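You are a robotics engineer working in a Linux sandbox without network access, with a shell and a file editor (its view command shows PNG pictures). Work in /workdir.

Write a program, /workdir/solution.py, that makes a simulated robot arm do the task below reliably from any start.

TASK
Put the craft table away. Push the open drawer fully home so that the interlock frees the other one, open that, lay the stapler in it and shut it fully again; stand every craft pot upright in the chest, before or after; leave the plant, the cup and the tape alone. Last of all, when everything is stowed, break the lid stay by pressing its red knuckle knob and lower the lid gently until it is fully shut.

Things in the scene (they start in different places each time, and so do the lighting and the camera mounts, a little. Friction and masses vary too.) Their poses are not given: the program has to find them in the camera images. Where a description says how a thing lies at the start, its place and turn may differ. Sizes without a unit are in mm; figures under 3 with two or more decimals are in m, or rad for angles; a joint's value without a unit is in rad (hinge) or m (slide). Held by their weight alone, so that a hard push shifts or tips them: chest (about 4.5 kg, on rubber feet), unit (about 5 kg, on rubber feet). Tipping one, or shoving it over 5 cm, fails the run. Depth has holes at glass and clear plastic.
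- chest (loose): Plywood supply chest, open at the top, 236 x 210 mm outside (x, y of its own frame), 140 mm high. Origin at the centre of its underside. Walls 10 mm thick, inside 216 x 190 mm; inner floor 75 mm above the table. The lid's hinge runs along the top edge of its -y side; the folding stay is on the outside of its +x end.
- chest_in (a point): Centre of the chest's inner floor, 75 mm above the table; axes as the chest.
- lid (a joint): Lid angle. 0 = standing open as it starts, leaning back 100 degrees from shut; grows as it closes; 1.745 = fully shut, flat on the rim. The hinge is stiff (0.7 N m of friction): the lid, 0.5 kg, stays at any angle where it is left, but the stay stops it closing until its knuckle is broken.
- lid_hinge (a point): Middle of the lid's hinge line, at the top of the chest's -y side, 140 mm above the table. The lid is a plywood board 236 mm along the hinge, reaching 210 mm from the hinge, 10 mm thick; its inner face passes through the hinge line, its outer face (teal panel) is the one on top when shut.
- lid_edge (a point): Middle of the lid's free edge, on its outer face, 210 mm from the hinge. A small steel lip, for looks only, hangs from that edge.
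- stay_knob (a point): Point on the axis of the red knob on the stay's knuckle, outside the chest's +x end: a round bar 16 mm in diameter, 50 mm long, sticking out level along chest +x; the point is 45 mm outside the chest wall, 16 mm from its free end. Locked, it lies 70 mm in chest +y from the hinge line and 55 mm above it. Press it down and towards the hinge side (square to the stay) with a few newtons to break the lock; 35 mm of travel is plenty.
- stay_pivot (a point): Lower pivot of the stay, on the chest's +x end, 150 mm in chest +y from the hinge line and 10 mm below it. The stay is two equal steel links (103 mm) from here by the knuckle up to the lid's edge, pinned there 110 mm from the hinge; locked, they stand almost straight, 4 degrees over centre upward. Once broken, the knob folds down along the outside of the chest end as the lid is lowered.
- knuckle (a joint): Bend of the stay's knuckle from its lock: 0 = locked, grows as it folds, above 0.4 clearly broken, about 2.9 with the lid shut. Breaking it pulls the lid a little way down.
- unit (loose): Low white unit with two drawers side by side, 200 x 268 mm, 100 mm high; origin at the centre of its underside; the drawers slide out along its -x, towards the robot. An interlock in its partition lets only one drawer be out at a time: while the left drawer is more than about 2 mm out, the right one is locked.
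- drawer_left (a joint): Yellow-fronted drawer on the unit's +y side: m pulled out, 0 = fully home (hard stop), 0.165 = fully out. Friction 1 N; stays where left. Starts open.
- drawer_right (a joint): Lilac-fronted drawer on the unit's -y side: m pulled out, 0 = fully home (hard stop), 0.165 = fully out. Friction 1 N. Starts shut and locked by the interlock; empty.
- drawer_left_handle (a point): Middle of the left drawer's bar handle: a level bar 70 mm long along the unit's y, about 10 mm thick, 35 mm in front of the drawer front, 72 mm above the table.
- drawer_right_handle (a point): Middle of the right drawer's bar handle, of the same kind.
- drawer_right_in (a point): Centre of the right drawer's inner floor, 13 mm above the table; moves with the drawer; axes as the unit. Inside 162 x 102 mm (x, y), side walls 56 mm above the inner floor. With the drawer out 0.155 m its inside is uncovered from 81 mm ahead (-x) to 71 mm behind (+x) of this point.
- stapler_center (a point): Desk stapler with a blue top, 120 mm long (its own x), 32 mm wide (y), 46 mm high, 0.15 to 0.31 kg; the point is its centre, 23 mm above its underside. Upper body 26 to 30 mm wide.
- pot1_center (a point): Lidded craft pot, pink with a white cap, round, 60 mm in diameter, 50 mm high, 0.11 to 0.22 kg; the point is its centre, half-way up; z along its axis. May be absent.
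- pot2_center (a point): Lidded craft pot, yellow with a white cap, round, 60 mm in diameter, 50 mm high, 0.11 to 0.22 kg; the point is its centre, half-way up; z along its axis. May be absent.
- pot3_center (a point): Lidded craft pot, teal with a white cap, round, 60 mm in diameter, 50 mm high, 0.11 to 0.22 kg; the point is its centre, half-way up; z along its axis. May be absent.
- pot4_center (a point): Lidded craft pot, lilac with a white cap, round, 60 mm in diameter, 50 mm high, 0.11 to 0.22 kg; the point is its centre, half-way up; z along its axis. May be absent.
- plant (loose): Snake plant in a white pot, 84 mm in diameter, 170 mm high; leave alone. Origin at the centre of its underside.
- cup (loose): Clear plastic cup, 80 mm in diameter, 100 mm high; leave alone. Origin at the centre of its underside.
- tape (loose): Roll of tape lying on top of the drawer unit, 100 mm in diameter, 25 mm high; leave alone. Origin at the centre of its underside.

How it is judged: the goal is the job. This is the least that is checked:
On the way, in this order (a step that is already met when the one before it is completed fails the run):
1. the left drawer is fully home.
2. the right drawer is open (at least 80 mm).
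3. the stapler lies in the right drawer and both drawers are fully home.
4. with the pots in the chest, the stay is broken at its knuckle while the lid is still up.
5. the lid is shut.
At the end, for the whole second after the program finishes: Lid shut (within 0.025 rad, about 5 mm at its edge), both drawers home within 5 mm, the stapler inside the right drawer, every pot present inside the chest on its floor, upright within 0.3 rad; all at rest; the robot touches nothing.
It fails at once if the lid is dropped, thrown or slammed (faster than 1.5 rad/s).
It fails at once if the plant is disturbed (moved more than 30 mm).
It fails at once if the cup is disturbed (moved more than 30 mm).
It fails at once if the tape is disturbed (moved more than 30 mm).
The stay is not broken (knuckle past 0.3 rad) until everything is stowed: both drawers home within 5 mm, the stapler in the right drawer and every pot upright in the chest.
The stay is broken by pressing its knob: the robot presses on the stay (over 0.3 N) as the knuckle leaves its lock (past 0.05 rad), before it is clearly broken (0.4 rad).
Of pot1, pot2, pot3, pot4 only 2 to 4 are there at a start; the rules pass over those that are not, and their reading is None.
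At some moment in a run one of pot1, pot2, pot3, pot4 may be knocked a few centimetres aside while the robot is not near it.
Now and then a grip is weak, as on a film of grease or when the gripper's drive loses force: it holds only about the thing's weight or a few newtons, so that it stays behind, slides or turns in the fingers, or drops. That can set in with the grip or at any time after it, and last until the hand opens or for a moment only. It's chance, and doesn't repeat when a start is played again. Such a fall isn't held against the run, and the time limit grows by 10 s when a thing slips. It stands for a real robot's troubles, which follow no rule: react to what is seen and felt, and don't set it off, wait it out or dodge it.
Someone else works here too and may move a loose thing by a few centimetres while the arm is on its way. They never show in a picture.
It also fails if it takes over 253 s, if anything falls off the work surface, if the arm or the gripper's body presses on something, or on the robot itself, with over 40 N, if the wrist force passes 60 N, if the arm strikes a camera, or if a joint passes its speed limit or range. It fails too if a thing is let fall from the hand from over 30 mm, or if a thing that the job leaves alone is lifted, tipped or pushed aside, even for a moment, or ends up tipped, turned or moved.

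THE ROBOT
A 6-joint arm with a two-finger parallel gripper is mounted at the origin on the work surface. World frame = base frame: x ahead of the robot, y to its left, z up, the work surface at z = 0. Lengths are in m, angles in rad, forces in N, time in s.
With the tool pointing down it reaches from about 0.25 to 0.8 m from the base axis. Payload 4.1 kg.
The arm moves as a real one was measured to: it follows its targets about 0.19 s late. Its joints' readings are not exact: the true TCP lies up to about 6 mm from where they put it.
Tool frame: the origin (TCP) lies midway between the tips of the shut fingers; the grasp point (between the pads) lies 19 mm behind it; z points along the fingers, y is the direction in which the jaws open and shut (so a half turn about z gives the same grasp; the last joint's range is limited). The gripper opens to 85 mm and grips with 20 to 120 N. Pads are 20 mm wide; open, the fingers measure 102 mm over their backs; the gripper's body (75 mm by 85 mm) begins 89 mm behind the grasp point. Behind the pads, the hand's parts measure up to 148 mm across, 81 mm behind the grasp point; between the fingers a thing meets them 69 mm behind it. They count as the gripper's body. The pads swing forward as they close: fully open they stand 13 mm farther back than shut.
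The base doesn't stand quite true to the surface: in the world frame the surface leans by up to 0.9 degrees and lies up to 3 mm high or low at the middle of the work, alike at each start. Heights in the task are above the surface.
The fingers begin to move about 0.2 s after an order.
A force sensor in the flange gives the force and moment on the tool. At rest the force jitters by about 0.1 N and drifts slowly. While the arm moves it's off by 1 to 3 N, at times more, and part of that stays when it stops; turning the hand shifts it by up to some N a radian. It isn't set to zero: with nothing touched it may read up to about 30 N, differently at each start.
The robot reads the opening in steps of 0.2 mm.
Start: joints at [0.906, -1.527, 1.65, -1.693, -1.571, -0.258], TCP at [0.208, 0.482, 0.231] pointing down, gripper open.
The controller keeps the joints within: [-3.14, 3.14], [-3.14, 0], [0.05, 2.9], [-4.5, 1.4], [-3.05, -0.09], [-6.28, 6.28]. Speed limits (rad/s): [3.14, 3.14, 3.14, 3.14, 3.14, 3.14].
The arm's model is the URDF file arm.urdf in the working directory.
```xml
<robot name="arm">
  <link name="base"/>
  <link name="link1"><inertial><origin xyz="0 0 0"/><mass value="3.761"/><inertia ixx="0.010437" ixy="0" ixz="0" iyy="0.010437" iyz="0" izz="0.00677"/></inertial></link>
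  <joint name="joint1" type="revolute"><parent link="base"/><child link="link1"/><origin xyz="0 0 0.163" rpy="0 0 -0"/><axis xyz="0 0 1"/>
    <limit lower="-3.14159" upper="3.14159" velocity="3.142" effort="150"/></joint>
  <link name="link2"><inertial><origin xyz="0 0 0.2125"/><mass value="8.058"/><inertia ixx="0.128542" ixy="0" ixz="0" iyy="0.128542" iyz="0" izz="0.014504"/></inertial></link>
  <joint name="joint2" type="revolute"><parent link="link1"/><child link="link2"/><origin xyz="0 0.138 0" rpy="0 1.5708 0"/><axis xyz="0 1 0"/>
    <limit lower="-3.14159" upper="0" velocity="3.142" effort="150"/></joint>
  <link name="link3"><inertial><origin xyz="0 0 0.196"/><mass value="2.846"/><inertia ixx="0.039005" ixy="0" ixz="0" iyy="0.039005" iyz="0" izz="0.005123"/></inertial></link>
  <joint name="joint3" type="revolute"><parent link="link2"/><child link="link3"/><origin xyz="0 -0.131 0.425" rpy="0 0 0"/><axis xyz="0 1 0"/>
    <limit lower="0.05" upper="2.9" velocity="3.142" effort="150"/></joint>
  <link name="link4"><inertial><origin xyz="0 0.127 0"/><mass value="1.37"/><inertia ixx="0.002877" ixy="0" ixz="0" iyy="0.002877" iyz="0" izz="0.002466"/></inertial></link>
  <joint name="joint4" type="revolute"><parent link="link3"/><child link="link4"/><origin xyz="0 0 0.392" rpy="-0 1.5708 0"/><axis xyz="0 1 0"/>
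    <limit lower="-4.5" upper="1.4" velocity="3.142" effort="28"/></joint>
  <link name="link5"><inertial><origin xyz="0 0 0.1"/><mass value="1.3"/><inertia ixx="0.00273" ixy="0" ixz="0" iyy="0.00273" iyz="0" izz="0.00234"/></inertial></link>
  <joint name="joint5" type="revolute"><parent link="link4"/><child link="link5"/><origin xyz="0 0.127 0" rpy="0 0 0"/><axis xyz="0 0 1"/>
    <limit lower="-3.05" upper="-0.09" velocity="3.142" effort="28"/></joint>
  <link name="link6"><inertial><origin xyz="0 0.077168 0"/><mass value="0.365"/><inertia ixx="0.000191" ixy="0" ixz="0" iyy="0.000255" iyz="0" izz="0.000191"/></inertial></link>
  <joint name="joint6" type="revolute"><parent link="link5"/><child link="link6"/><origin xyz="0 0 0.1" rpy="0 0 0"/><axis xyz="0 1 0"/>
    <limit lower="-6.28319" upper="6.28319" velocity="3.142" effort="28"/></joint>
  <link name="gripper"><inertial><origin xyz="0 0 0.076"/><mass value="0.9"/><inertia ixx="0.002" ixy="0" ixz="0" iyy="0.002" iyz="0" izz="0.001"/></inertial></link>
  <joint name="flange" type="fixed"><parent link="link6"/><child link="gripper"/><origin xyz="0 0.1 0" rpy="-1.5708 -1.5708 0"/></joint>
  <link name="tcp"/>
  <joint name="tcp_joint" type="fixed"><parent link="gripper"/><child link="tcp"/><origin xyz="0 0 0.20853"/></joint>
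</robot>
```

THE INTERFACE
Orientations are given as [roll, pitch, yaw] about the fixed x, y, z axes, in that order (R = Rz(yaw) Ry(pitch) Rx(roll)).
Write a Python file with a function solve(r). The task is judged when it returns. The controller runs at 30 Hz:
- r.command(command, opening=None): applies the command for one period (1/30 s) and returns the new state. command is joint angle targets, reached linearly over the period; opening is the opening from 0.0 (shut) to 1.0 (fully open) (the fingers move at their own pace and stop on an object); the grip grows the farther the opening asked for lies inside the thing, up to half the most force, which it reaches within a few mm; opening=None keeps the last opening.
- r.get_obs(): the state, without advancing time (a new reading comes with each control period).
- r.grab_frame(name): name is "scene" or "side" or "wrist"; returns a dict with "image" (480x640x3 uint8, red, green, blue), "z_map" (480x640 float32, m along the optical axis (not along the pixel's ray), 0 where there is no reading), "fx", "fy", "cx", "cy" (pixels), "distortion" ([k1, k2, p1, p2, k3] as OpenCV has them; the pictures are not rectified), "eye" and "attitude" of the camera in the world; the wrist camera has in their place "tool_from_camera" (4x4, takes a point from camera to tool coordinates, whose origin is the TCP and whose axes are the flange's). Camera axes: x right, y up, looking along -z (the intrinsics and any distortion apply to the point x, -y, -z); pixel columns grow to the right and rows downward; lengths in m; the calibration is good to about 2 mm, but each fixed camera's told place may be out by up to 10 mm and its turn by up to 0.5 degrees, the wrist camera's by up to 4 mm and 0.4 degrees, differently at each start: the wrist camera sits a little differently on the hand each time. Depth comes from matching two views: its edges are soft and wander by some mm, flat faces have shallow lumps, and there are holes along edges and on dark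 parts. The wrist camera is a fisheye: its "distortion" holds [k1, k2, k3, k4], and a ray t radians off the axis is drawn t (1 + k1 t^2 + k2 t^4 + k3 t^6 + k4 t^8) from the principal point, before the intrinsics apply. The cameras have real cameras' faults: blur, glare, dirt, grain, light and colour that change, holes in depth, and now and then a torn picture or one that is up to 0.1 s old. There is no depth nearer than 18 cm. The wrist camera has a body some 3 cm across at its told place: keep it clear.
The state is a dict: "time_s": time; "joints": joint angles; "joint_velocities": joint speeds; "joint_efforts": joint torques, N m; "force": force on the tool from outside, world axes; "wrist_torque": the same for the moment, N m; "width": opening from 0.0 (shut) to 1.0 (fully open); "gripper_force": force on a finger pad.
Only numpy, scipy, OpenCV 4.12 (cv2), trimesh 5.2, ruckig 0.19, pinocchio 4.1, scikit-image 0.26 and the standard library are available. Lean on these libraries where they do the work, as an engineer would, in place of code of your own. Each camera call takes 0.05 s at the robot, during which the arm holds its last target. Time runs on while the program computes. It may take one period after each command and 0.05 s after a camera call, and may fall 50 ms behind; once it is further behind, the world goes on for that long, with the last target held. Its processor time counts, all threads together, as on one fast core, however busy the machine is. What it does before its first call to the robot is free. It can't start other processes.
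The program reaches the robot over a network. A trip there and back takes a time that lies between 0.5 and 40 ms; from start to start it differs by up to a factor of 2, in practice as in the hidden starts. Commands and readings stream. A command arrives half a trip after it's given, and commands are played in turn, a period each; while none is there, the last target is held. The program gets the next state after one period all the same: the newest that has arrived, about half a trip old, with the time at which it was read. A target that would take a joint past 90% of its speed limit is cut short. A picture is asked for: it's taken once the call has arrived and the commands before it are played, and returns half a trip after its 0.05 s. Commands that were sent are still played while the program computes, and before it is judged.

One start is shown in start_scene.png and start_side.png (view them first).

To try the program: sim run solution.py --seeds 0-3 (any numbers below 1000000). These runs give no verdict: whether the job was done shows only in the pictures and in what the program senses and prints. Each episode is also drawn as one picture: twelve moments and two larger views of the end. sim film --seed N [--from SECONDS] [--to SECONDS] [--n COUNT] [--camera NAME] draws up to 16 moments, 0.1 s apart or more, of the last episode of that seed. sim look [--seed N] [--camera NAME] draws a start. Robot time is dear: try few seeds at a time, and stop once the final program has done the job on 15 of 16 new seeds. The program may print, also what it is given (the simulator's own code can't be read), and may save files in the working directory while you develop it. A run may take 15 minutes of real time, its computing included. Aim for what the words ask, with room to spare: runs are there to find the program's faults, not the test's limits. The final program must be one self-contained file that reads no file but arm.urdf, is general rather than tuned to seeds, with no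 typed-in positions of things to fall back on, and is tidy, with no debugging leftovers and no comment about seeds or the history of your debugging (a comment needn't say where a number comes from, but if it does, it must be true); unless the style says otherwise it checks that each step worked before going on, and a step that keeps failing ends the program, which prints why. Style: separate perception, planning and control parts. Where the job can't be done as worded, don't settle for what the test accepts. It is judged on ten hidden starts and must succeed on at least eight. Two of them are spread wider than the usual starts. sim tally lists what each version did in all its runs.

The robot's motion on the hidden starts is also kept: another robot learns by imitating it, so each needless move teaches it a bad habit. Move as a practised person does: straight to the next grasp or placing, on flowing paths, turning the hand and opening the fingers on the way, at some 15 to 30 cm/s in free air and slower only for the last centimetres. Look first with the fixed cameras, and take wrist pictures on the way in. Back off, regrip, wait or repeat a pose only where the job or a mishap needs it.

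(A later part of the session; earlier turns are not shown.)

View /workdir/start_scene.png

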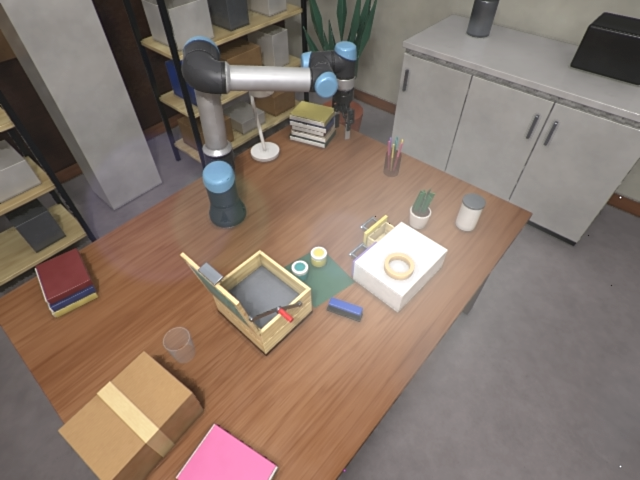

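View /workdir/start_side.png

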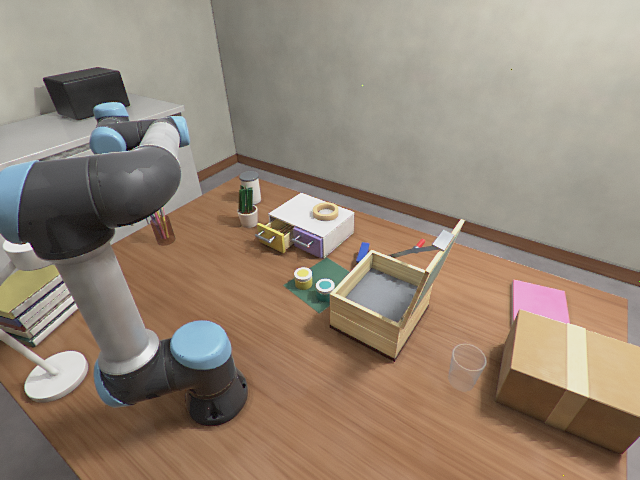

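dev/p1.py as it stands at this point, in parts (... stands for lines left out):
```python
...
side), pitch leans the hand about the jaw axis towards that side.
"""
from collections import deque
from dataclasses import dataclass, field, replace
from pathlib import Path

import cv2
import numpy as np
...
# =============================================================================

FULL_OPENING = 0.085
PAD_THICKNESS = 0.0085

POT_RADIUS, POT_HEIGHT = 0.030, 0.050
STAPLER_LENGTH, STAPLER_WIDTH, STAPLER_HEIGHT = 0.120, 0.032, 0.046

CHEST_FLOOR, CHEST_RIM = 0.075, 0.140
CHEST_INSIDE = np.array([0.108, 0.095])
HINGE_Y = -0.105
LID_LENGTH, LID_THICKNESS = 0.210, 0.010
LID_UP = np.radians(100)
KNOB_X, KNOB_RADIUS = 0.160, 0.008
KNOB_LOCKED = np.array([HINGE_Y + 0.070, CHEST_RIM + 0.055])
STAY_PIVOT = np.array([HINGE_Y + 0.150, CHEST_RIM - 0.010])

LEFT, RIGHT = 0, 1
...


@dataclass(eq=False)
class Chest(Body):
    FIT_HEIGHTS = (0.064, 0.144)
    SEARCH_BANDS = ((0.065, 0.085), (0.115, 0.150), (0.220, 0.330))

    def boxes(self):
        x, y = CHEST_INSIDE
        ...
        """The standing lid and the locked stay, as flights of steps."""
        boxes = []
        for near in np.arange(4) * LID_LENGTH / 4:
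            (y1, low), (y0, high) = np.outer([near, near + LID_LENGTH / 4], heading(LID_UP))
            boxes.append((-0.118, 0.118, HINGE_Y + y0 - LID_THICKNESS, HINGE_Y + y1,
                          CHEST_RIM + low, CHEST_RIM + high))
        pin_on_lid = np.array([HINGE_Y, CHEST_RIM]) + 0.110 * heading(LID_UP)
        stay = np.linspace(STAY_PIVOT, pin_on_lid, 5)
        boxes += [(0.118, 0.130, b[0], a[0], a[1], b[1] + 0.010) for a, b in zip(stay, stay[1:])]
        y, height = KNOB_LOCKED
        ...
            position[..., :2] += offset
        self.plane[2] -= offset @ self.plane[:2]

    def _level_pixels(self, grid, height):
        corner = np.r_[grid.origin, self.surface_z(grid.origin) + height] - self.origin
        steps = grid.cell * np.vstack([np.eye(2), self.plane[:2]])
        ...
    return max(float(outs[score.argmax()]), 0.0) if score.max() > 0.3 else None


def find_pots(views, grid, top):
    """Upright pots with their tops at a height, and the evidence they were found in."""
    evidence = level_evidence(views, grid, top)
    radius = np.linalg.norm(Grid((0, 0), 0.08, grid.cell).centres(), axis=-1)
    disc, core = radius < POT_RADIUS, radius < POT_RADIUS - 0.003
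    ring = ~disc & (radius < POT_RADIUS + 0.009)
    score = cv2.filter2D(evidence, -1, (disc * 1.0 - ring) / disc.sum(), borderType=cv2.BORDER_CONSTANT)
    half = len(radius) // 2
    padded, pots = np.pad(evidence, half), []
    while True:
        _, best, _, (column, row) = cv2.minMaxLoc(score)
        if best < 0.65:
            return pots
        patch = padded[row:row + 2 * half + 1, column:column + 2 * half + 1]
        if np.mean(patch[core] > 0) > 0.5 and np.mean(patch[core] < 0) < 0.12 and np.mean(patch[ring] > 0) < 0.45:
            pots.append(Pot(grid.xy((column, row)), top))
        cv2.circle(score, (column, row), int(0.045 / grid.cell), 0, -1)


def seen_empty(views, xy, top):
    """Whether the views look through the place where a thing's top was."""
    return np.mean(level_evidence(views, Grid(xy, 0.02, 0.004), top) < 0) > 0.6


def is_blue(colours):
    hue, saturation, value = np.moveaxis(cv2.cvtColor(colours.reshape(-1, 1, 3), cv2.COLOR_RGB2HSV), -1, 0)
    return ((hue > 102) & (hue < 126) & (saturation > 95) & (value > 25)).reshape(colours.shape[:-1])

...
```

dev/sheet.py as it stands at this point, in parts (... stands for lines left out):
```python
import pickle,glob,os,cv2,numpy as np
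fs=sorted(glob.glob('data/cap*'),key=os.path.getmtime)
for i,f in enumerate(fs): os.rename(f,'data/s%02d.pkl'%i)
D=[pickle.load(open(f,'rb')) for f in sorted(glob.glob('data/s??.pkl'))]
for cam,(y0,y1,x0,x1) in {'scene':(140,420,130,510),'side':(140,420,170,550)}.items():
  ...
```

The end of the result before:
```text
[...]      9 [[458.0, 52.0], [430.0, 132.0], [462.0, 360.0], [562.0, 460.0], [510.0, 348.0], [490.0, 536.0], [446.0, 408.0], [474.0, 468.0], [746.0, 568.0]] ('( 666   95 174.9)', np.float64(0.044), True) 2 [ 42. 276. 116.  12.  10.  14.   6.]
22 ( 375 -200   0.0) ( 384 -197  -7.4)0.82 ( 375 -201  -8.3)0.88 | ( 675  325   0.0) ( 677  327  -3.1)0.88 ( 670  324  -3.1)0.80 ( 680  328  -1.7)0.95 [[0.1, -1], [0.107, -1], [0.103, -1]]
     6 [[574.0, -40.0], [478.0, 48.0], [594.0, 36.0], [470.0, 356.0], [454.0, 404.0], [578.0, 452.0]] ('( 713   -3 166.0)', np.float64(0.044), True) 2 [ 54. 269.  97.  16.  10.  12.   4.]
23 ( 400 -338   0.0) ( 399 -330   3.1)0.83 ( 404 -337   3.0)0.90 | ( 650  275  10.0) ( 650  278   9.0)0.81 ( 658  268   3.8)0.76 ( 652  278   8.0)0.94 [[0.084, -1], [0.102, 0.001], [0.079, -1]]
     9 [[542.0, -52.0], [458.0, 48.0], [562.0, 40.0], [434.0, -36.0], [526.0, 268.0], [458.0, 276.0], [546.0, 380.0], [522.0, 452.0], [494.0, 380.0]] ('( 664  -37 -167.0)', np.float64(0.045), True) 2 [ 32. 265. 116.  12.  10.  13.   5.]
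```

```bash
cd /workdir; python - <<'E'
s=open('dev/p1.py').read()
s=s.replace('''class Chest(Body):
    FIT''','''class Chest(Body):
    lid: float = LID_UP

    FIT''')
s=s.replace('''            (y1, low), (y0, high) = np.outer([near, near + LID_LENGTH / 4], heading(LID_UP))
            boxes.append((-0.118, 0.118, HINGE_Y + y0 - LID_THICKNESS, HINGE_Y + y1,
                          CHEST_RIM + low, CHEST_RIM + high))
        pin_on_lid = np.array([HINGE_Y, CHEST_RIM]) + 0.110 * heading(LID_UP)
''','''            y, height = (HINGE + np.outer([near, near + LID_LENGTH / 4], heading(self.lid))).T
            boxes.append((-0.118, 0.118, y.min() - LID_THICKNESS, y.max(), *height))
        pin_on_lid = HINGE + 0.110 * heading(LID_UP)
''')
s=s.replace("HINGE_Y = -0.105\n","HINGE = np.array([-0.105, CHEST_RIM])  # this and the stay's points: (chest y, height)\n")
s=s.replace("np.array([HINGE_Y + 0.070, CHEST_RIM + 0.055])","HINGE + [0.070, 0.055]").replace("np.array([HINGE_Y + 0.150, CHEST_RIM - 0.010])","HINGE + [0.150, -0.010]")
s=s.replace("PAD_THICKNESS = 0.0085\n","PAD_THICKNESS, PAD_HALF_WIDTH = 0.0085, 0.011\n")
a=s.index('def find_pots');b=s.index('def seen_empty')
s=s[:a]+'''def find_pots(views, grid, top):
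    """Upright pots with their tops at a height: level discs with free air around and above."""
    evidence = level_evidence(views, grid, top)
    radius = np.linalg.norm(Grid((0, 0), 0.08, grid.cell).centres(), axis=-1)
    disc, core = radius < POT_RADIUS, radius < POT_RADIUS - 0.003
    ring = ~disc & (radius < POT_RADIUS + 0.009)
    score = cv2.filter2D(evidence, -1, (disc * 1.0 - ring) / disc.sum(), borderType=cv2.BORDER_CONSTANT)
    padded, pots = np.pad(evidence, len(radius) // 2), []
    while True:
        _, best, _, (column, row) = cv2.minMaxLoc(score)
        if best < 0.65:
            return pots
        patch = padded[row:row + len(radius), column:column + len(radius)]
        xy = grid.xy((column, row))
        if (np.mean(patch[core] > 0) > 0.5 and np.mean(patch[core] < 0) < 0.12
                and np.mean(patch[ring] > 0) < 0.45 and within_reach(xy)
                and not seen_solid(views, xy, top + 0.022)):
            pots.append(Pot(xy, top))
        cv2.circle(score, (column, row), int(0.045 / grid.cell), 0, -1)


def seen_solid(views, xy, height):
    return np.mean(level_evidence(views, Grid(xy, 0.03, 0.005), height) > 0) > 0.25


'''+s[b:]
s+='''

def lid_angle(chest, view):
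    """The lid's angle up from the rim, from the points on its outer half; None if hidden."""
    local = chest.to_local(view.points[view.points[:, 2] > CHEST_RIM - 0.003])
    arm = local[np.abs(local[:, 0]) < 0.10, 1:] - HINGE
    radius = np.linalg.norm(arm, axis=1)
    on = (radius > 0.06) & (radius < 0.19)
    if on.sum() < 50:
        return None
    angles = np.arctan2(arm[on, 1], arm[on, 0])
    eye = chest.to_local(view.eye)[1:] - HINGE
    if np.arctan2(eye[1], eye[0]) > np.median(angles):
        angles -= np.arcsin(LID_THICKNESS / radius[on])
    return float(np.median(angles))


def knob_travel(chest, view):
    """How far the knob has swung down from its lock; None if it is hidden."""
    local = chest.to_local(view.points[view.points[:, 2] > 0.04])
    arm = local[(local[:, 0] > 0.138) & (local[:, 0] < 0.180), 1:] - STAY_PIVOT
    link = KNOB_LOCKED - STAY_PIVOT
    length = np.linalg.norm(link)
    swing = wrap(np.arctan2(arm[:, 1], arm[:, 0]) - np.arctan2(link[1], link[0]))
    swing = swing[(np.abs(np.linalg.norm(arm, axis=1) - length) < 0.012) & (swing > -0.15)]
    return float(np.median(swing) * length + 0.7 * KNOB_RADIUS) if len(swing) > 5 else None


class Surface:
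    """The work surface in the arm's own coordinates, refined by each wrist picture."""

    def __init__(self, slope):
        self.rows, self.values = [[0.3, 0, 0], [0, 0.3, 0]], list(0.3 * slope)
        self.plane = np.r_[slope, 0]

    def z(self, xy):
        return xy @ self.plane[:2] + self.plane[2]

    def add(self, xy, z):
        self.rows.append([*xy, 1])
        self.values.append(z)
        self.plane = np.linalg.lstsq(np.array(self.rows), self.values, rcond=None)[0]


class Cameras:
    """Takes pictures and returns them as views."""

    FIXED = ("scene", "side")
    PICTURE_AGES = np.array([0, 1, 2, 3]) / 30

    def __init__(self, robot, arm):
        self.robot, self.arm = robot, arm
        self.lenses, self.offsets = {}, {}

    def _grab(self, name):
        frame = self.robot.grab_frame(name)
        if name not in self.lenses:
            self.lenses[name] = Lens(frame)
        return frame, self.lenses[name]

    def fixed(self):
        views = []
        for name in self.FIXED:
            frame, lens = self._grab(name)
            pose = np.eye(4)
            pose[:3, :3] = Rotation.from_euler("xyz", frame["attitude"]).as_matrix()
            pose[:3, 3] = frame["eye"]
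            views.append(View(frame, lens, pose))
            views[-1].shift(self.offsets.get(name, np.zeros(2)))
        return views

    def wrist(self, first=False):
        """A wrist view without the hand. The height of the surface in it tells a late picture."""
        frame, lens = self._grab("wrist")
        surface = self.arm.surface
        taken = self.arm.read().time - 0.05
        tools = [self.arm.tool_at(taken - age) for age in self.PICTURE_AGES]
        tool = tools[0]
        view = View(frame, lens, tool @ frame["tool_from_camera"])
        xy = tool[:2, 3]
        errors = view.surface_z(xy) - surface.z(xy) + [t[2, 3] - tool[2, 3] for t in tools]
        age = np.argmin(np.abs(errors) + 0.04 * self.PICTURE_AGES)
        if age > 0 and not first:
            tool = tools[age]
            view = View(frame, lens, tool @ frame["tool_from_camera"])
        elif first or abs(errors[0]) < 0.005:
            surface.add(xy, view.surface_z(xy))
        view.hide_hand(tool)
        return view


class World:
    """Where things are, kept up to date from the pictures."""

    def __init__(self, cameras):
        self.cameras = cameras
        fixed = cameras.fixed()
        cameras.arm.surface = Surface(np.mean([view.plane[:2] for view in fixed], axis=0))
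        wrist = cameras.wrist(first=True)
        self._find_furniture(fixed, wrist)
        self.clutter = find_clutter(fixed + [wrist], self.chest.prisms() + self.unit.prisms())
        self.pots, self.stapler = [], None
        self.see_loose_things(fixed, Grid(WORK_CENTRE, WORK_SIZE, 0.004))

    def _find_furniture(self, fixed, wrist):
        """Find the chest and the unit, and line the fixed cameras up on them."""
        chest = search_body(Chest, fixed, np.radians(np.arange(-180, 180, 15)))
        unit = search_body(Unit, fixed + [wrist], np.radians(np.arange(-60, 61, 12)))
        unit = fit_body(unit, fixed[0])[0]
        outs = [out for view in fixed + [wrist] if (out := drawer_opening(unit, LEFT, view))]
        if not outs:
            raise JobError("the open drawer is not to be seen")
        unit = unit.with_drawer(LEFT, max(outs))
        fits = [[fit_body(body, view) for view in fixed] for body in (chest, unit)]
        if min(max(share for _, share in row) for row in fits) < 0.55:
            raise JobError("the chest or the drawer unit is not to be seen")
        poses = np.array([[[*body.xy, body.yaw] for body, _ in row] for row in fits])
        means = poses.mean(axis=1)
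        self.chest, self.unit = Chest(means[0, :2], means[0, 2]), Unit(means[1, :2], means[1, 2], unit.out)
        for name, view, offset in zip(Cameras.FIXED, fixed, (means[:, None] - poses).mean(axis=0)):
            self.cameras.offsets[name] = offset[:2]
            view.shift(offset[:2])

    def obstacles(self, without=None):
        things = [thing for thing in self.pots + [self.stapler] if thing not in (None, without)]
        return np.array(self.chest.prisms() + self.unit.prisms() + self.clutter
                        + [thing.prism() for thing in things])

    def loose_pots(self):
        return [pot for pot in self.pots if not self.chest.holds(pot.xy)]

    def stowed_pots(self):
        return [pot for pot in self.pots if self.chest.holds(pot.xy)]

    def _refit(self, body, view):
        """A chest or unit fitted to a wrist view; tries from farther off if it has been moved."""
        fitted, share = fit_body(body, view)
        if np.linalg.norm(fitted.xy - body.xy) > 0.012 or share < 0.75:
            fitted, share = fit_body(fitted, view)
        if share < 0.7:
            starts = [replace(body, xy=body.xy + 0.04 * heading(k * np.pi / 3)) for k in range(6)]
            fitted, share = max([(fitted, share)] + [fit_body(start, view) for start in starts],
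                                key=lambda fit: fit[1])
        return fitted if share > 0.5 else None

    def see_unit(self, view):
        unit = self._refit(self.unit, view)
        if unit is None:
            return False
        for side in (LEFT, RIGHT):
            out = drawer_opening(unit, side, view)
            if out is not None:
                changed = abs(out - unit.out[side]) > 0.004
                unit = unit.with_drawer(side, out)
                if changed:
                    unit = fit_body(unit, view)[0]
        self.unit = unit
        return True

    def see_chest(self, view):
        chest = self._refit(self.chest, view)
        if chest is None:
            return False
        for pot in self.stowed_pots():
            pot.xy = chest.to_world(self.chest.to_local(pot.xy))
        self.chest = chest
        found = find_pots([view], Grid(chest.xy, 0.26, 0.002), CHEST_FLOOR + POT_HEIGHT)
        self._track(self.stowed_pots(), [pot for pot in found if chest.holds(pot.xy)], [view])
        return True

    def see_loose_things(self, views, grid):
        """Update the pots on the table and the stapler."""
        found = find_pots(views, grid, POT_HEIGHT)
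        solid = self.chest.prisms_of(self.chest.boxes()) + self.unit.prisms() + self.clutter
        found = [pot for pot in found if side_distance(pot.xy, solid).min() > 0.012]
        stapler = find_stapler(views, found)
        if stapler is not None:
            self.stapler = stapler
        if self.stapler is not None:
            found = [pot for pot in found if side_distance(pot.xy, self.stapler.prism())[0] > 0.01]
        self._track(self.loose_pots(), found, views)

    def _track(self, known, found, views):
        """Match pots just found to known ones; forget those whose place is seen to be empty."""
        pairs = sorted(((np.linalg.norm(old.xy - new.xy), old, new) for old in known for new in found),
                       key=lambda pair: pair[0])
        for distance, old, new in pairs:
            if old in known and new in found and (
                    distance < 0.045 or distance < 0.10 and seen_empty(views, old.xy, old.top)):
                old.xy = new.xy
                known.remove(old)
                found.remove(new)
        gone = [pot for pot in known if seen_empty(views, pot.xy, pot.top)]
        self.pots = [pot for pot in self.pots if pot not in gone] + found


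# =============================================================================
# Planning
# =============================================================================

PATH_METRIC = np.array([1, 1, 1, 0.17, 0.22])  # a turn of the hand counted as so many m per rad
POT_OPENING, STAPLER_OPENING, HOOK_OPENING = 0.078, 0.060, 0.030
RELEASE_GAP = 0.012
GRIP_DEPTH = 0.028
HANDLE_TIP_HEIGHT = 0.061
DRAWER_PULL = 0.156
GOOD_CLEARANCE, LEAST_CLEARANCE = 0.012, 0.002
POT_SLOTS = np.array([[0.046, 0.043], [-0.046, 0.043], [0.046, -0.039], [-0.046, -0.039]])


def at_height(pose, height):
    return np.r_[pose[:2], height, pose[3:]]


def nearest_turn(yaw, reference, period=2 * np.pi):
    return yaw + period * np.round((reference - yaw) / period)


def clearance(outline, poses, obstacles):
    """The least distance between an outline at each of some poses and the obstacles."""
    poses = np.atleast_2d(poses)
    obstacles = obstacles[side_distance(poses[:, :2], obstacles).min(0) < 0.2]
    if len(obstacles) == 0:
        return np.full(len(poses), np.inf)
    points = posed(outline, poses)
    gaps = np.maximum(side_distance(points, obstacles), points[..., 2:].astype(np.float32) - obstacles[:, 6])
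    return gaps.min(axis=(1, 2))


def held_outline(thing, grasp):
    """Points on the underside of a thing that is held, in the coordinates of the hand outline."""
    if isinstance(thing, Pot):
        flat = POT_RADIUS * heading(np.arange(12) * np.pi / 6).T
        drop = grasp[2] - (thing.top - POT_HEIGHT)
    else:
        flat = np.array([(x, y) for x in np.linspace(-0.5, 0.5, 5) * STAPLER_LENGTH
                         for y in (-thing.width / 2, thing.width / 2)])
        drop = grasp[2] - (thing.top - (STAPLER_HEIGHT + STAPLER_WIDTH - thing.width))
    c, s = np.cos(grasp[4]), np.sin(grasp[4])
    return np.c_[c * flat[:, 0] + s * drop, flat[:, 1], s * flat[:, 0] - c * drop]


def best_pose(poses, gaps, effort):
    """The pose that asks for the least effort among the roomy ones, and its clearance."""
    cost = effort + 150 * np.maximum(GOOD_CLEARANCE - gaps, 0) + 20 * np.maximum(0.02 - gaps, 0)
    best = np.argmin(cost + 10 * (gaps < LEAST_CLEARANCE))
    return poses[best], gaps[best]


def tip_height(top, opening):
    """The TCP's height for a grip on a thing with its top at a height."""
    return top - GRIP_DEPTH - pad_setback(opening)


def plan_pot_grasp(world, pot, yaw, stiffness=1.0):
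    """A grasp of a pot that keeps clear of its neighbours and turns the hand little."""
    obstacles, outline = world.obstacles(without=pot), hand_outline(POT_OPENING)
    yaws = yaw + np.radians(np.arange(-110, 111, 10))
    effort = stiffness * np.abs(yaws - yaw) + 0.4 * np.abs(yaws - world.chest.yaw - np.pi / 2)
    choices = []
    for pitch in (0, 0.2, -0.2):
        poses = np.array([[*(pot.xy - 0.015 * np.sin(pitch) * heading(a)),
                           tip_height(pot.top, 2 * POT_RADIUS), a, pitch] for a in yaws])
        choices.append(best_pose(poses, clearance(outline, poses, obstacles), effort))
        if choices[0][1] > 0.006:
            break
    return max(choices, key=lambda choice: choice[1])


def plan_pot_placing(world, pot, grasp, yaw, near, stiffness=1.0):
    """Where to stand a held pot in the chest: in a corner slot, or wherever there is room."""
    chest, obstacles = world.chest, world.obstacles()
    outline = hand_outline(2 * POT_RADIUS + RELEASE_GAP)
    height = grasp[2] - (pot.top - POT_HEIGHT) + CHEST_FLOOR
    lean = np.dot(grasp[:2] - pot.xy, heading(grasp[3]))
    anywhere = Grid((0, 0), 2 * (CHEST_INSIDE - POT_RADIUS - 0.010), 0.011).centres().reshape(-1, 2)
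    standing = [other.prism() for other in world.stowed_pots()]
    for places, gap in ((POT_SLOTS, 0.010), (anywhere, 0.004)):
        room = np.min(CHEST_INSIDE - np.abs(places), axis=1) - POT_RADIUS
        spots = chest.to_world(places)
        if standing:
            room = np.minimum(room, side_distance(spots, standing).min(-1) - POT_RADIUS)
        if places is anywhere:
            order = np.argsort(-np.minimum(room, 0.014) - 0.1 * np.linalg.norm(places, axis=1))[:12]
            spots, room = spots[order], room[order]
        spots = spots[room > gap]
        if len(spots):
            poses = np.array([[*(spot + lean * heading(a)), height, a, grasp[4]]
                              for spot in spots for a in yaw + np.radians(np.arange(-90, 91, 15))])
            effort = (stiffness * (np.abs(poses[:, 3] - yaw) + 8 * np.linalg.norm(poses[:, :2] - near, axis=1))
                      + 0.4 * np.abs(poses[:, 3] - chest.yaw - np.pi / 2))
            pose, free = best_pose(poses, clearance(outline, poses, obstacles), effort)
            if free > (0.006 if places is POT_SLOTS else LEAST_CLEARANCE):
                return pose
    raise JobError("there is no room for a pot in the chest")


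def stapler_opening(stapler):
    return STAPLER_OPENING if stapler.level and stapler.width == STAPLER_WIDTH else POT_OPENING


def plan_stapler_grasp(world):
    """A grasp across the stapler's middle, with the camera on the side away from the robot."""
    stapler = world.stapler
    yaw = nearest_turn(stapler.yaw, world.unit.yaw, np.pi)
    height = max(tip_height(stapler.top, stapler.width), 0.008)
    along = np.array([0, 0.008, -0.008, 0.016, -0.016])
    poses = np.array([[*(stapler.xy + d * heading(yaw)), height, yaw, 0] for d in along])
    gaps = clearance(hand_outline(stapler_opening(stapler)), poses, world.obstacles(without=stapler))
    return best_pose(poses, gaps, 80 * np.abs(along))


def plan_stapler_placing(unit, stapler, grasp):
    """The stapler midway between the drawer's front and the edge of the unit's top."""
    front = DRAWER_MIDDLE_X - unit.out[RIGHT] - 0.081
    along = np.dot(grasp[:2] - stapler.xy, heading(grasp[3]))
    xy = unit.to_world([(front - 0.100) / 2 + along, DRAWER_Y[RIGHT]])
    drop = grasp[2] - (stapler.top - (STAPLER_HEIGHT + STAPLER_WIDTH - stapler.width))
    return np.r_[xy, DRAWER_FLOOR + drop, unit.yaw, 0]


def handle_pose(unit, side, x, turn):
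    """The fingers at handle height, at an x of the unit, turned by an angle to its axes."""
    return np.r_[unit.to_world([x, DRAWER_Y[side]]), HANDLE_TIP_HEIGHT, unit.yaw + turn, 0]


def pots_in_drawer_way(world):
    """The pots that the right drawer, or the fingers at its handle, would run into."""
    y = DRAWER_Y[RIGHT]
    way = world.unit.prisms_of([(-0.112 - DRAWER_TRAVEL, -0.1, y - 0.063, y + 0.063, 0, 0),
                                (-0.190 - DRAWER_TRAVEL, -0.1, y - 0.020, y + 0.020, 0, 0)])
    return [pot for pot in world.loose_pots() if side_distance(pot.xy, way).min() < POT_RADIUS + 0.010]


def knob_poses(chest, travels):
    """Shut finger tips square to the stay, at distances along the knob's arc from first touch."""
    link = KNOB_LOCKED - STAY_PIVOT
    length, locked = np.linalg.norm(link), np.arctan2(link[1], link[0])
    pitch = np.pi - locked
    outward = heading(locked - np.pi / 2)
    poses = []
    for travel in travels:
        centre = STAY_PIVOT + length * heading(locked + max(travel, 0) / length)
        y, height = centre + (KNOB_RADIUS - min(travel, 0)) * outward
        poses.append([*chest.to_world([KNOB_X, y]), height, chest.yaw + np.pi / 2, pitch])
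    return np.array(poses)


def lid_poses(chest, angles):
    """Shut finger tips on the lid's outer face, near its edge, at lid angles up from the rim."""
    poses = []
    for angle in angles:
        pitch = -0.26 * max(angle, 0)
        touch = HINGE + 0.183 * heading(angle) + LID_THICKNESS * heading(angle + np.pi / 2)
        y, height = touch - PAD_HALF_WIDTH * heading(-pitch)
        poses.append([*chest.to_world([0.03, y]), height, chest.yaw + np.pi / 2, pitch])
    return np.array(poses)


def rounded(corners, radius):
    """A path along straight legs with the corners rounded off."""
    corners = np.array(corners)
    legs = np.maximum(np.linalg.norm(np.diff(corners, axis=0) * PATH_METRIC, axis=1), 1e-9)
    share = np.r_[1, np.full(max(len(legs) - 2, 0), 0.5), 1]
    t = np.linspace(0, 1, 17)[:, None]
    path = [corners[:1]]
    for k in range(1, len(legs)):
        before = corners[k] + (corners[k - 1] - corners[k]) * min(radius / legs[k - 1], share[k - 1])
        after = corners[k] + (corners[k + 1] - corners[k]) * min(radius / legs[k], share[k])
        path.append((1 - t) ** 2 * before + 2 * t * (1 - t) * corners[k] + t ** 2 * after)
    return np.vstack(path + [corners[-1:]])


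def plan_arch(start, goal, outline, obstacles, least_rise=0.03):
    """The lowest arch over the obstacles that leaves upwards and arrives downwards."""
    t = np.linspace(0, 1, 21)
    progress = np.r_[t ** 2 / 2, 1 - t[-2::-1] ** 2 / 2]
    path = start + progress[:, None] * (goal - start)
    obstacles = obstacles[side_distance(path[:, :2], obstacles).min(0) < 0.22]
    points = posed(outline, path * [1, 1, 0, 1, 1])
    aside = np.linalg.norm(points[..., :2] - points[[0, -1], None, :, :2], axis=-1).max(-1).min(0)
    over = side_distance(points, obstacles) < np.minimum(aside, 0.018)[:, None, None]
    needed = np.where(over, obstacles[:, 6] + 0.018 - points[..., 2:], 0).max(axis=(1, 2), initial=0)
    needed[aside < 0.001] = 0

    rises = np.arange(0, 0.36, 0.01)
    first = (start[2] + least_rise + rises)[:, None, None]
    second = (goal[2] + 0.05 + rises)[None, :, None]
    middle = (first + second) / 2

    def half(end, corner):
        return (1 - t) ** 2 * np.maximum(corner - 0.08, end) + 2 * t * (1 - t) * corner + t ** 2 * middle

    heights = np.concatenate([half(start[2], first), half(goal[2], second)[..., -2::-1]], axis=-1)
    steps = np.linalg.norm(np.diff(path * [1, 1, 0, 1, 1] * PATH_METRIC, axis=0), axis=1)
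    length = np.hypot(np.diff(heights), steps).sum(-1) + heights[..., 0] + heights[..., -1]
    cost = length + 100 * np.maximum(needed - heights, 0).max(-1)
    path[:, 2] = heights[np.unravel_index(cost.argmin(), cost.shape)]
    return np.vstack([start, path, goal])


# =============================================================================
# Control
# =============================================================================

PERIOD = 1 / 30
TRAVEL_SPEED, NEAR_SPEED, TOUCH_SPEED = 0.29, 0.11, 0.015
ACCELERATION, CORNER_ACCELERATION = 0.8, 1.0


@dataclass
class Reading:
    time: float
    joints: np.ndarray
    force: np.ndarray
    opening: float
    grip: float


class Arm:
    """Follows paths of hand poses, and stops early when a guard says so."""

    def __init__(self, robot):
        self.robot = robot
        self.surface = Surface(np.zeros(2))
        self.history = deque(maxlen=30)
        self.joints = self.read().joints
        self.target = self._pose_of(self.joints, 0.0)
        self.opening, self.speed = FULL_OPENING, 0.0

    def _note(self, state):
        reading = Reading(state["time_s"], np.array(state["joints"]), np.array(state["force"]),
                          state["width"] * FULL_OPENING, state["gripper_force"])
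        if not self.history or reading.time > self.history[-1].time:
            self.history.append(reading)
        return reading

    def read(self):
        return self._note(self.robot.get_obs())

    @property
    def state(self):
        return self.history[-1]

    @property
    def pose(self):
        """The hand pose last asked for."""
        return at_height(self.target, self.target[2] - self.surface.z(self.target[:2]))

    def tool_at(self, time):
        times = [reading.time for reading in self.history]
        joints = np.array([reading.joints for reading in self.history])
        return KINEMATICS.tool(np.array([np.interp(time, times, column) for column in joints.T]))

    @staticmethod
    def _pose_of(joints, near_yaw):
        tool = KINEMATICS.tool(joints)
        yaw = nearest_turn(np.arctan2(tool[0, 1], -tool[1, 1]), near_yaw)
        return np.r_[tool[:3, 3], yaw, np.arctan2(-tool[2, 0], -tool[2, 2])]

    def _step(self, target):
        joints = KINEMATICS.solve(target, self.joints)
        self.target, self.joints = target, joints
        return self._note(self.robot.command(joints, self.opening / FULL_OPENING))

    def wait(self, seconds, until=None):
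        self.speed = 0.0
        for _ in range(round(seconds / PERIOD)):
            reading = self._step(self.target)
            if until is not None and until(reading):
                return True
        return False

    def pushed(self, newtons):
        """A guard that fires when the force on the hand changes by so much from now."""
        level = np.median([reading.force for reading in list(self.history)[-5:]], axis=0)
        return lambda reading: np.linalg.norm(reading.force - level) > newtons

    def follow(self, path, speed, end_speed=0.0, guard=None, abort=None, opening=None):
        """Follow a path from the present pose; False if it was cut short.

        The hand stops dead when guard fires, and brakes along the path when abort does.
        A new opening is set once the hand has left the place where it starts.
        """
        path = np.vstack([self.pose, path])
        path[:, 2] += self.surface.z(path[:, :2])
        targets, speeds = time_path(path, speed, self.speed, end_speed)
        for k, (target, self.speed) in enumerate(zip(targets, speeds)):
            away = np.linalg.norm(target[:2] - path[0, :2]) > 0.015 or k > len(targets) / 3
            if opening is not None and away:
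                self.opening = opening
            reading = self._step(target)
            if guard is not None and guard(reading):
                self._step(self._pose_of(reading.joints, target[3]))
                self.speed = 0.0
                return False
            if abort is not None and abort(reading):
                for ahead in time_path(targets[k:k + 5], speed, self.speed, 0.0, 2.0)[0]:
                    self._step(ahead)
                self.speed = 0.0
                return False
        return True

    def grip(self, width):
        """Close on a thing of about a width; whether the fingers met it."""
        self.opening = max(width - 0.016, 0)
        self.wait(1.2, lambda reading: reading.grip > 5 and abs(reading.opening - self.history[-2].opening) < 5e-4
                  or reading.opening < self.opening + 0.002)
        return abs(self.state.opening - width) < 0.009

    def release(self, opening):
        held, self.opening = self.state.opening, opening
        self.wait(0.6, lambda reading: reading.opening > min(held + 0.002, opening - 0.001))


def time_path(path, speed, start_speed, end_speed, acceleration=ACCELERATION):
    """Targets one period apart along a path, within limits on speed and acceleration."""
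    along = np.r_[0, np.cumsum(np.linalg.norm(np.diff(path, axis=0) * PATH_METRIC, axis=1))]
    if along[-1] < 1e-4:
        return path[-1:], [0.0]
    s = np.linspace(0, along[-1], max(int(along[-1] / 0.002), 6))
    fine = np.stack([np.interp(s, along, column) for column in path.T], 1)
    bend = ndimage.gaussian_filter1d(np.gradient(np.gradient(fine[:, :3], s, axis=0), s, axis=0), 3, axis=0)
    squares = np.minimum(speed ** 2, CORNER_ACCELERATION / (np.linalg.norm(bend, axis=1) + 1e-6))
    squares = np.maximum(squares, start_speed ** 2 - 2 * acceleration * s)
    squares[0], squares[-1] = start_speed ** 2, end_speed ** 2
    gain = 2 * acceleration * s
    squares = np.minimum(np.minimum.accumulate(squares - gain) + gain,
                         np.minimum.accumulate((squares + gain)[::-1])[::-1] - gain)
    speeds = np.sqrt(np.maximum(squares, 0))
    times = np.r_[0, np.cumsum(2 * np.diff(s) / (speeds[1:] + speeds[:-1]))]
    ticks = np.linspace(0, times[-1], max(round(times[-1] / PERIOD), 1) + 1)[1:]
    return np.stack([np.interp(ticks, times, column) for column in fine.T], 1), np.interp(ticks, times, speeds)


class Kinematics:
    def __init__(self, urdf):
        self.model = pin.buildModelFromUrdf(str(urdf))
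        self.data, self.frame = self.model.createData(), self.model.getFrameId("tcp")

    def tool(self, joints):
        pin.framesForwardKinematics(self.model, self.data, joints)
        return self.data.oMf[self.frame].homogeneous

    def solve(self, target, joints):
        """The joint angles for a target [x, y, z, yaw, pitch], near the given ones."""
        attitude = pin.rpy.rpyToMatrix(np.pi, target[4], target[3])
        for _ in range(20):
            tool = self.tool(joints)
            error = np.r_[target[:3] - tool[:3, 3], pin.log3(attitude @ tool[:3, :3].T)]
            if np.abs(error).max() < 1e-5:
                if np.any(joints < self.model.lowerPositionLimit) or np.any(joints > self.model.upperPositionLimit):
                    break
                return joints
            jacobian = pin.computeFrameJacobian(self.model, self.data, joints, self.frame,
                                                pin.LOCAL_WORLD_ALIGNED)
            joints = joints + np.clip(np.linalg.solve(jacobian, error), -0.2, 0.2)
        raise JobError("a pose is out of the arm's reach")


KINEMATICS = Kinematics("arm.urdf")


# =============================================================================
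# The job
# =============================================================================

class Retry(Exception):
    """A step went wrong in a way that another try may mend."""


class Job:
    TRIES = 4

    def __init__(self, robot):
        self.arm = Arm(robot)
        self.cameras = Cameras(robot, self.arm)
        self.world = World(self.cameras)
        self.pot_count = len(self.world.pots)

    def run(self):
        world = self.world
        self.attempt(self.shut_drawer, LEFT, np.pi / 2)
        self.attempt(self.open_drawer)
        self.attempt(self.stow_stapler)
        self.attempt(self.shut_drawer, RIGHT, 0.0)
        while world.loose_pots():
            self.attempt(self.stow_pot)
        self.attempt(self.break_stay)
        self.attempt(self.shut_lid)

    def attempt(self, step, *arguments):
        for _ in range(self.TRIES):
            try:
                return step(*arguments)
            except Retry as trouble:
                reason = f"{step.__name__}: {trouble}"
                print(f"{self.arm.state.time:.1f} s, {reason}")
        raise JobError(reason)

    def come_over(self, pose, height, opening, load=None, least_rise=0.03):
        """Arch over to a height above a pose, and take a wrist picture while still coming down."""
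        arm = self.arm
        outline = np.vstack([hand_outline(arm.state.opening), hand_outline(opening)]
                            + ([] if load is None else [load]))
        path = plan_arch(arm.pose, at_height(pose, height + 0.015), outline, self.world.obstacles(), least_rise)
        path = np.vstack([path, at_height(pose, height)])
        held = arm.state.opening
        dropped = None if load is None else lambda reading: reading.opening < held - 0.005
        if not arm.follow(path, TRAVEL_SPEED, NEAR_SPEED, arm.pushed(20), dropped,
                          opening if load is None else None):
            raise Retry("the way was cut short")
        return self.cameras.wrist()

    def line_up(self, pose, height):
        """The corners of a way down that is straight above a pose by the time it is at a height."""
        here = self.arm.pose
        drop = here[2] - height
        return [here, at_height(here, here[2] - drop / 4), at_height(pose, height + drop / 4)]

    def shut_drawer(self, side, turn):
        arm, world = self.arm, self.world
        home = HANDLE_X - HANDLE_RADIUS - (PAD_THICKNESS if turn else PAD_HALF_WIDTH)

        def pose(out):
            return handle_pose(world.unit, side, home - out, turn)

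        view = self.come_over(pose(world.unit.out[side] + 0.025), 0.12, 0.0, least_rise=0.0 if turn else 0.03)
        if not world.see_unit(view):
            raise Retry("the unit is not where it was")
        before = pose(world.unit.out[side] + 0.025)
        path = rounded(self.line_up(before, 0.085) + [before, pose(0.008)], 0.02)
        if not arm.follow(path, 0.13, TOUCH_SPEED, arm.pushed(10)):
            raise Retry("the drawer is stuck")
        if arm.follow([pose(-0.014)], TOUCH_SPEED, 0.0, arm.pushed(6)):
            raise Retry("the drawer's stop was not felt")
        print('home at', world.unit.to_local(arm.pose[:2])[0] - home)
        world.unit = world.unit.with_drawer(side, 0.0)
        arm.follow(rounded([arm.pose, pose(0.008), at_height(pose(0.010), 0.085)], 0.01), NEAR_SPEED, NEAR_SPEED)

    def open_drawer(self):
        arm, world = self.arm, self.world

        def pose(out):
            return handle_pose(world.unit, RIGHT, HANDLE_X - out, np.pi / 2)

        view = self.come_over(pose(world.unit.out[RIGHT]), 0.11, HOOK_OPENING)
        if not world.see_unit(view):
            raise Retry("the unit is not where it was")
        out, slack = world.unit.out[RIGHT], HOOK_OPENING / 2 - HANDLE_RADIUS
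        path = rounded(self.line_up(pose(out), 0.085) + [pose(out), pose(out + 0.005)], 0.008)
        if not arm.follow(path, 0.08, 0.03, arm.pushed(10)):
            raise Retry("the fingers met something at the handle")
        strain = arm.pushed(9)
        if not (arm.follow([pose(out + slack + 0.010)], 0.03, 0.03, strain)
                and arm.follow([pose(DRAWER_PULL + slack)], 0.15, 0.0, strain)):
            raise Retry("the drawer is locked")
        off = pose(DRAWER_PULL + slack - 0.004)
        arm.follow(rounded([arm.pose, at_height(off, 0.07), at_height(off, 0.115)], 0.01), 0.18, 0.15)
        world.unit = world.unit.with_drawer(RIGHT, DRAWER_PULL)
        if not world.see_unit(self.cameras.wrist()) or world.unit.out[RIGHT] < 0.142:
            raise Retry("the drawer did not come out")

    def take(self, grasp, top, width):
        arm = self.arm
        if not arm.follow(rounded(self.line_up(grasp, top + 0.005) + [grasp], 0.02), NEAR_SPEED, 0.0, arm.pushed(10)):
            raise Retry("the fingers met something on the way down")
        if not arm.grip(width):
            raise Retry("the grasp missed")

    def put(self, place, clear):
        arm = self.arm
        path = rounded(self.line_up(place, clear) + [at_height(place, place[2] + 0.005)], 0.02)
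        if arm.follow(path, NEAR_SPEED, 0.02, arm.pushed(8)):
            arm.follow([at_height(place, place[2] - 0.008)], 0.02, 0.0, arm.pushed(4))
        print('put at', arm.pose[2] - place[2])
        arm.release(arm.state.opening + RELEASE_GAP)

    def stow_stapler(self):
        arm, world = self.arm, self.world
        grasp, _ = plan_stapler_grasp(world)
        view = self.come_over(grasp, world.stapler.top + 0.04, stapler_opening(world.stapler))
        world.see_loose_things([view], Grid(grasp[:2], 0.44, 0.002))
        grasp, _ = plan_stapler_grasp(world)
        stapler = world.stapler
        self.take(grasp, stapler.top, stapler.width - 0.003)
        world.stapler = None
        place = plan_stapler_placing(world.unit, stapler, grasp)
        view = self.come_over(place, place[2] + 0.11, arm.state.opening, held_outline(stapler, grasp))
        world.see_unit(view)
        place = plan_stapler_placing(world.unit, stapler, grasp)
        self.put(place, place[2] + 0.082)

    def stow_pot(self):
        arm, world = self.arm, self.world
        plans = [(pot, *plan_pot_grasp(world, pot, arm.pose[3])) for pot in world.loose_pots()]
        pot, grasp, _ = min(plans, key=lambda plan: np.linalg.norm((plan[1] - arm.pose) * PATH_METRIC)
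                            + 30 * max(GOOD_CLEARANCE - plan[2], 0))
        view = self.come_over(grasp, pot.top + 0.04, POT_OPENING)
        world.see_loose_things([view], Grid(grasp[:2], 0.40, 0.002))
        grasp, gap = plan_pot_grasp(world, pot, grasp[3], 3.0)
        print('pot gap', gap)
        self.take(grasp, pot.top, 2 * POT_RADIUS)
        world.pots.remove(pot)
        place = plan_pot_placing(world, pot, grasp, grasp[3], grasp[:2])
        view = self.come_over(place, place[2] + 0.085, arm.state.opening, held_outline(pot, grasp))
        world.see_chest(view)
        place = plan_pot_placing(world, pot, grasp, place[3], place[:2], 3.0)
        self.put(place, place[2] + 0.055)
        world.pots.append(Pot(place[:2], CHEST_FLOOR + POT_HEIGHT))

    def break_stay(self):
        arm, world = self.arm, self.world
        ready = knob_poses(world.chest, [-0.045])[0]
        view = self.come_over(ready, ready[2] + 0.015, 0.0)
        if not world.see_chest(view):
            raise Retry("the chest is not where it was")
        print('knob', knob_travel(world.chest, view), 'lid', lid_angle(world.chest, view), 'pots', len(world.stowed_pots()))
        ready, near = knob_poses(world.chest, [-0.040, -0.008])
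        guard = arm.pushed(18)
        if (arm.follow(rounded([arm.pose, ready, near], 0.02), NEAR_SPEED, 0.035, guard)):
            arm.follow(knob_poses(world.chest, np.linspace(0, 0.032, 9)), 0.035, 0.0, guard)
        arm.follow(knob_poses(world.chest, [-0.025]), 0.18, 0.12)
        view = self.cameras.wrist()
        travel, lid = knob_travel(world.chest, view), lid_angle(world.chest, view)
        print('knob', travel, 'lid', lid)
        if travel is None or travel < 0.022:
            raise Retry("the stay did not break")
        world.chest.lid = lid or LID_UP

    def shut_lid(self):
        arm, world = self.arm, self.world
        chest = world.chest
        behind, touching = chest.lid + 0.15, chest.lid - 0.05
        start = lid_poses(chest, [behind])[0]
        path = plan_arch(arm.pose, at_height(start, start[2] + 0.015), hand_outline(0.0), world.obstacles())
        path = np.vstack([path[:-1], rounded([path[-1], start, lid_poses(chest, [behind - 0.08])[0]], 0.015)])
        arm.follow(path, TRAVEL_SPEED, 0.05, arm.pushed(20))
        guard = arm.pushed(12)
        if not (arm.follow(lid_poses(chest, [touching]), 0.05, 0.05, guard)
                and arm.follow(lid_poses(chest, np.linspace(touching, 0.045, 40)), 0.125, TOUCH_SPEED, guard)):
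            raise Retry("the lid is held up")
        arm.follow(lid_poses(chest, [-0.06]), TOUCH_SPEED, 0.0, arm.pushed(6))
        print('lid at', arm.pose[2])
        arm.follow([at_height(arm.pose, arm.pose[2] + 0.06)], 0.15)
        print('lid', lid_angle(chest, self.cameras.wrist()))


def solve(r):
    try:
        Job(r).run()
    except JobError as error:
        print(f"Stopped: {error}")
'''
s=s.replace('''    def _level_pixels(''','''    def hide_hand(self, tool):
        """Drop the points that lie on the fingers."""
        local = (self.points - tool[:3, 3] + [0, 0, self.surface_z(tool[:2, 3])]) @ tool[:3, :3]
        keep = (local[:, 2] > 0.006) | (np.abs(local[:, 0]) > 0.025) | (np.abs(local[:, 1]) > 0.06)
        self.points, self.colours = self.points[keep], self.colours[keep]

    def _level_pixels(''')
s=s.replace("from pathlib import Path\n","").replace("str(urdf)","urdf").replace("dataclass, field, replace","dataclass, replace")
open('solution.py','w').write(s)
E
cat > dev/rec.py <<'E'
"""Development wrapper: runs solution.py and records what it is given."""
import sys,pickle,time,os,traceback,hashlib
import numpy as np
os.chdir('/workdir');sys.path.insert(0,'/workdir')
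import solution as S
class Rec:
    def __init__(s,r):s.r=r;s.log=[];s.frames=[];s.notes=[]
    def command(s,c,opening=None):
        o=s.r.command(c,opening);s.log.append((np.array(c),opening,o));return o
    def get_obs(s):return s.r.get_obs()
    def grab_frame(s,n):
        o=s.r.get_obs();f=s.r.grab_frame(n);s.frames.append((n,f,o,s.r.get_obs()));return f
def fmt(b):return '(%.0f %.0f %.1f)'%(b.xy[0]*1e3,b.xy[1]*1e3,np.degrees(b.yaw))
def watch(rec):
    def wrap(name,get):
        f=getattr(S.World,name)
        def g(w,*a,**k):
            t=time.process_time();out=f(w,*a,**k);rec.notes.append('%6.2f %s %s -> %s  [%.0f ms]'%(rec.r.get_obs()['time_s'],name,out,get(w),(time.process_time()-t)*1e3));return out
        setattr(S.World,name,g)
    pots=lambda w:[(p.xy*1e3).round().astype(int).tolist() for p in w.pots]
    wrap('see_unit',lambda w:fmt(w.unit)+str(np.round(w.unit.out,3)))
    wrap('see_chest',lambda w:fmt(w.chest)+str(pots(w)))
    wrap('see_loose_things',lambda w:str(pots(w))+(fmt(w.stapler)+'%.3f %s'%(w.stapler.top,w.stapler.level) if w.stapler else '')+(' U'+fmt(w.unit)+' C'+fmt(w.chest) if len(rec.notes)==0 else ''))
def solve(r,main=None):
    rec=Rec(r);watch(rec)
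    try:(main or S.solve)(rec)
    except Exception:print(traceback.format_exc())
    tag=hashlib.md5(rec.frames[0][1]['eye'].tobytes()).hexdigest()[:4]
    print('TAG',tag)
    open('/workdir/data/r_%s.txt'%tag,'w').write('\n'.join(rec.notes)+'\n')
    pickle.dump((rec.log,rec.frames),open('/workdir/data/r_%s.pkl'%tag,'wb'))
E
cat > dev/t2.py <<'E'
import sys,pickle,time;sys.path.insert(0,'/workdir')
from solution import *
class Fake:
    def __init__(s,d):s.d=d
    def get_obs(s):return s.d['obs']
    def grab_frame(s,n):return s.d[n][0]
for s in range(24):
    t=time.process_time();j=Job(Fake(pickle.load(open('data/s%02d.pkl'%s,'rb'))));w=j.world;t1=time.process_time()
    w.unit=w.unit.with_drawer(0,0)
    print(s,len(w.pots),w.stapler.level,[round(plan_pot_grasp(w,p,0)[1]*1e3) for p in w.pots],round(plan_stapler_grasp(w)[1]*1e3),len(pots_in_drawer_way(w)),len(w.clutter),'%.2f %.3f'%(t1-t,time.process_time()-t1))
E
python dev/t2.py
```

```text
0 3 True [16, 13, 35] 24 1 2 0.43 0.003
1 3 True [21, 21, -5] 120 1 1 0.45 0.007
2 2 True [12, 12] 55 0 2 0.39 0.005
3 3 True [50, 13, 20] 53 0 2 0.49 0.006
4 4 True [20, 15, 22, 18] 65 0 2 0.38 0.005
5 4 True [13, 13, 13, 18] 61 0 2 0.45 0.004
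6 3 True [42, 17, 17] 59 0 2 0.32 0.003
7 2 True [35, 11] 51 0 1 0.39 0.005
8 2 True [22, 60] 56 0 2 0.45 0.004
9 4 True [13, 13, 13, 13] 56 0 3 0.46 0.007
10 2 True [32, 23] 65 0 3 0.49 0.005
11 2 True [45, 24] 74 0 2 0.45 0.004
12 4 True [20, 20, 13, 13] 38 0 2 0.48 0.008
13 4 True [13, 16, 13, 16] 55 0 3 0.40 0.004
14 4 True [12, 13, 12, 17] 30 0 2 0.40 0.004
15 4 True [19, 13, 13, 19] 27 2 2 0.42 0.004
16 4 True [13, 13, 13, 13] 56 0 3 0.42 0.008
17 4 True [15, 11, 11, 15] 52 0 2 0.46 0.006
18 4 True [12, 13, 20, 13] 55 0 2 0.47 0.007
19 2 True [28, 39] 26 0 2 0.39 0.004
20 3 True [20, 20, 16] 53 0 2 0.38 0.003
21 2 True [13, 13] 26 0 2 0.44 0.005
22 3 True [20, 54, 19] 74 0 2 0.45 0.005
23 4 True [13, 13, 13, 13] 44 0 2 0.42 0.006
```

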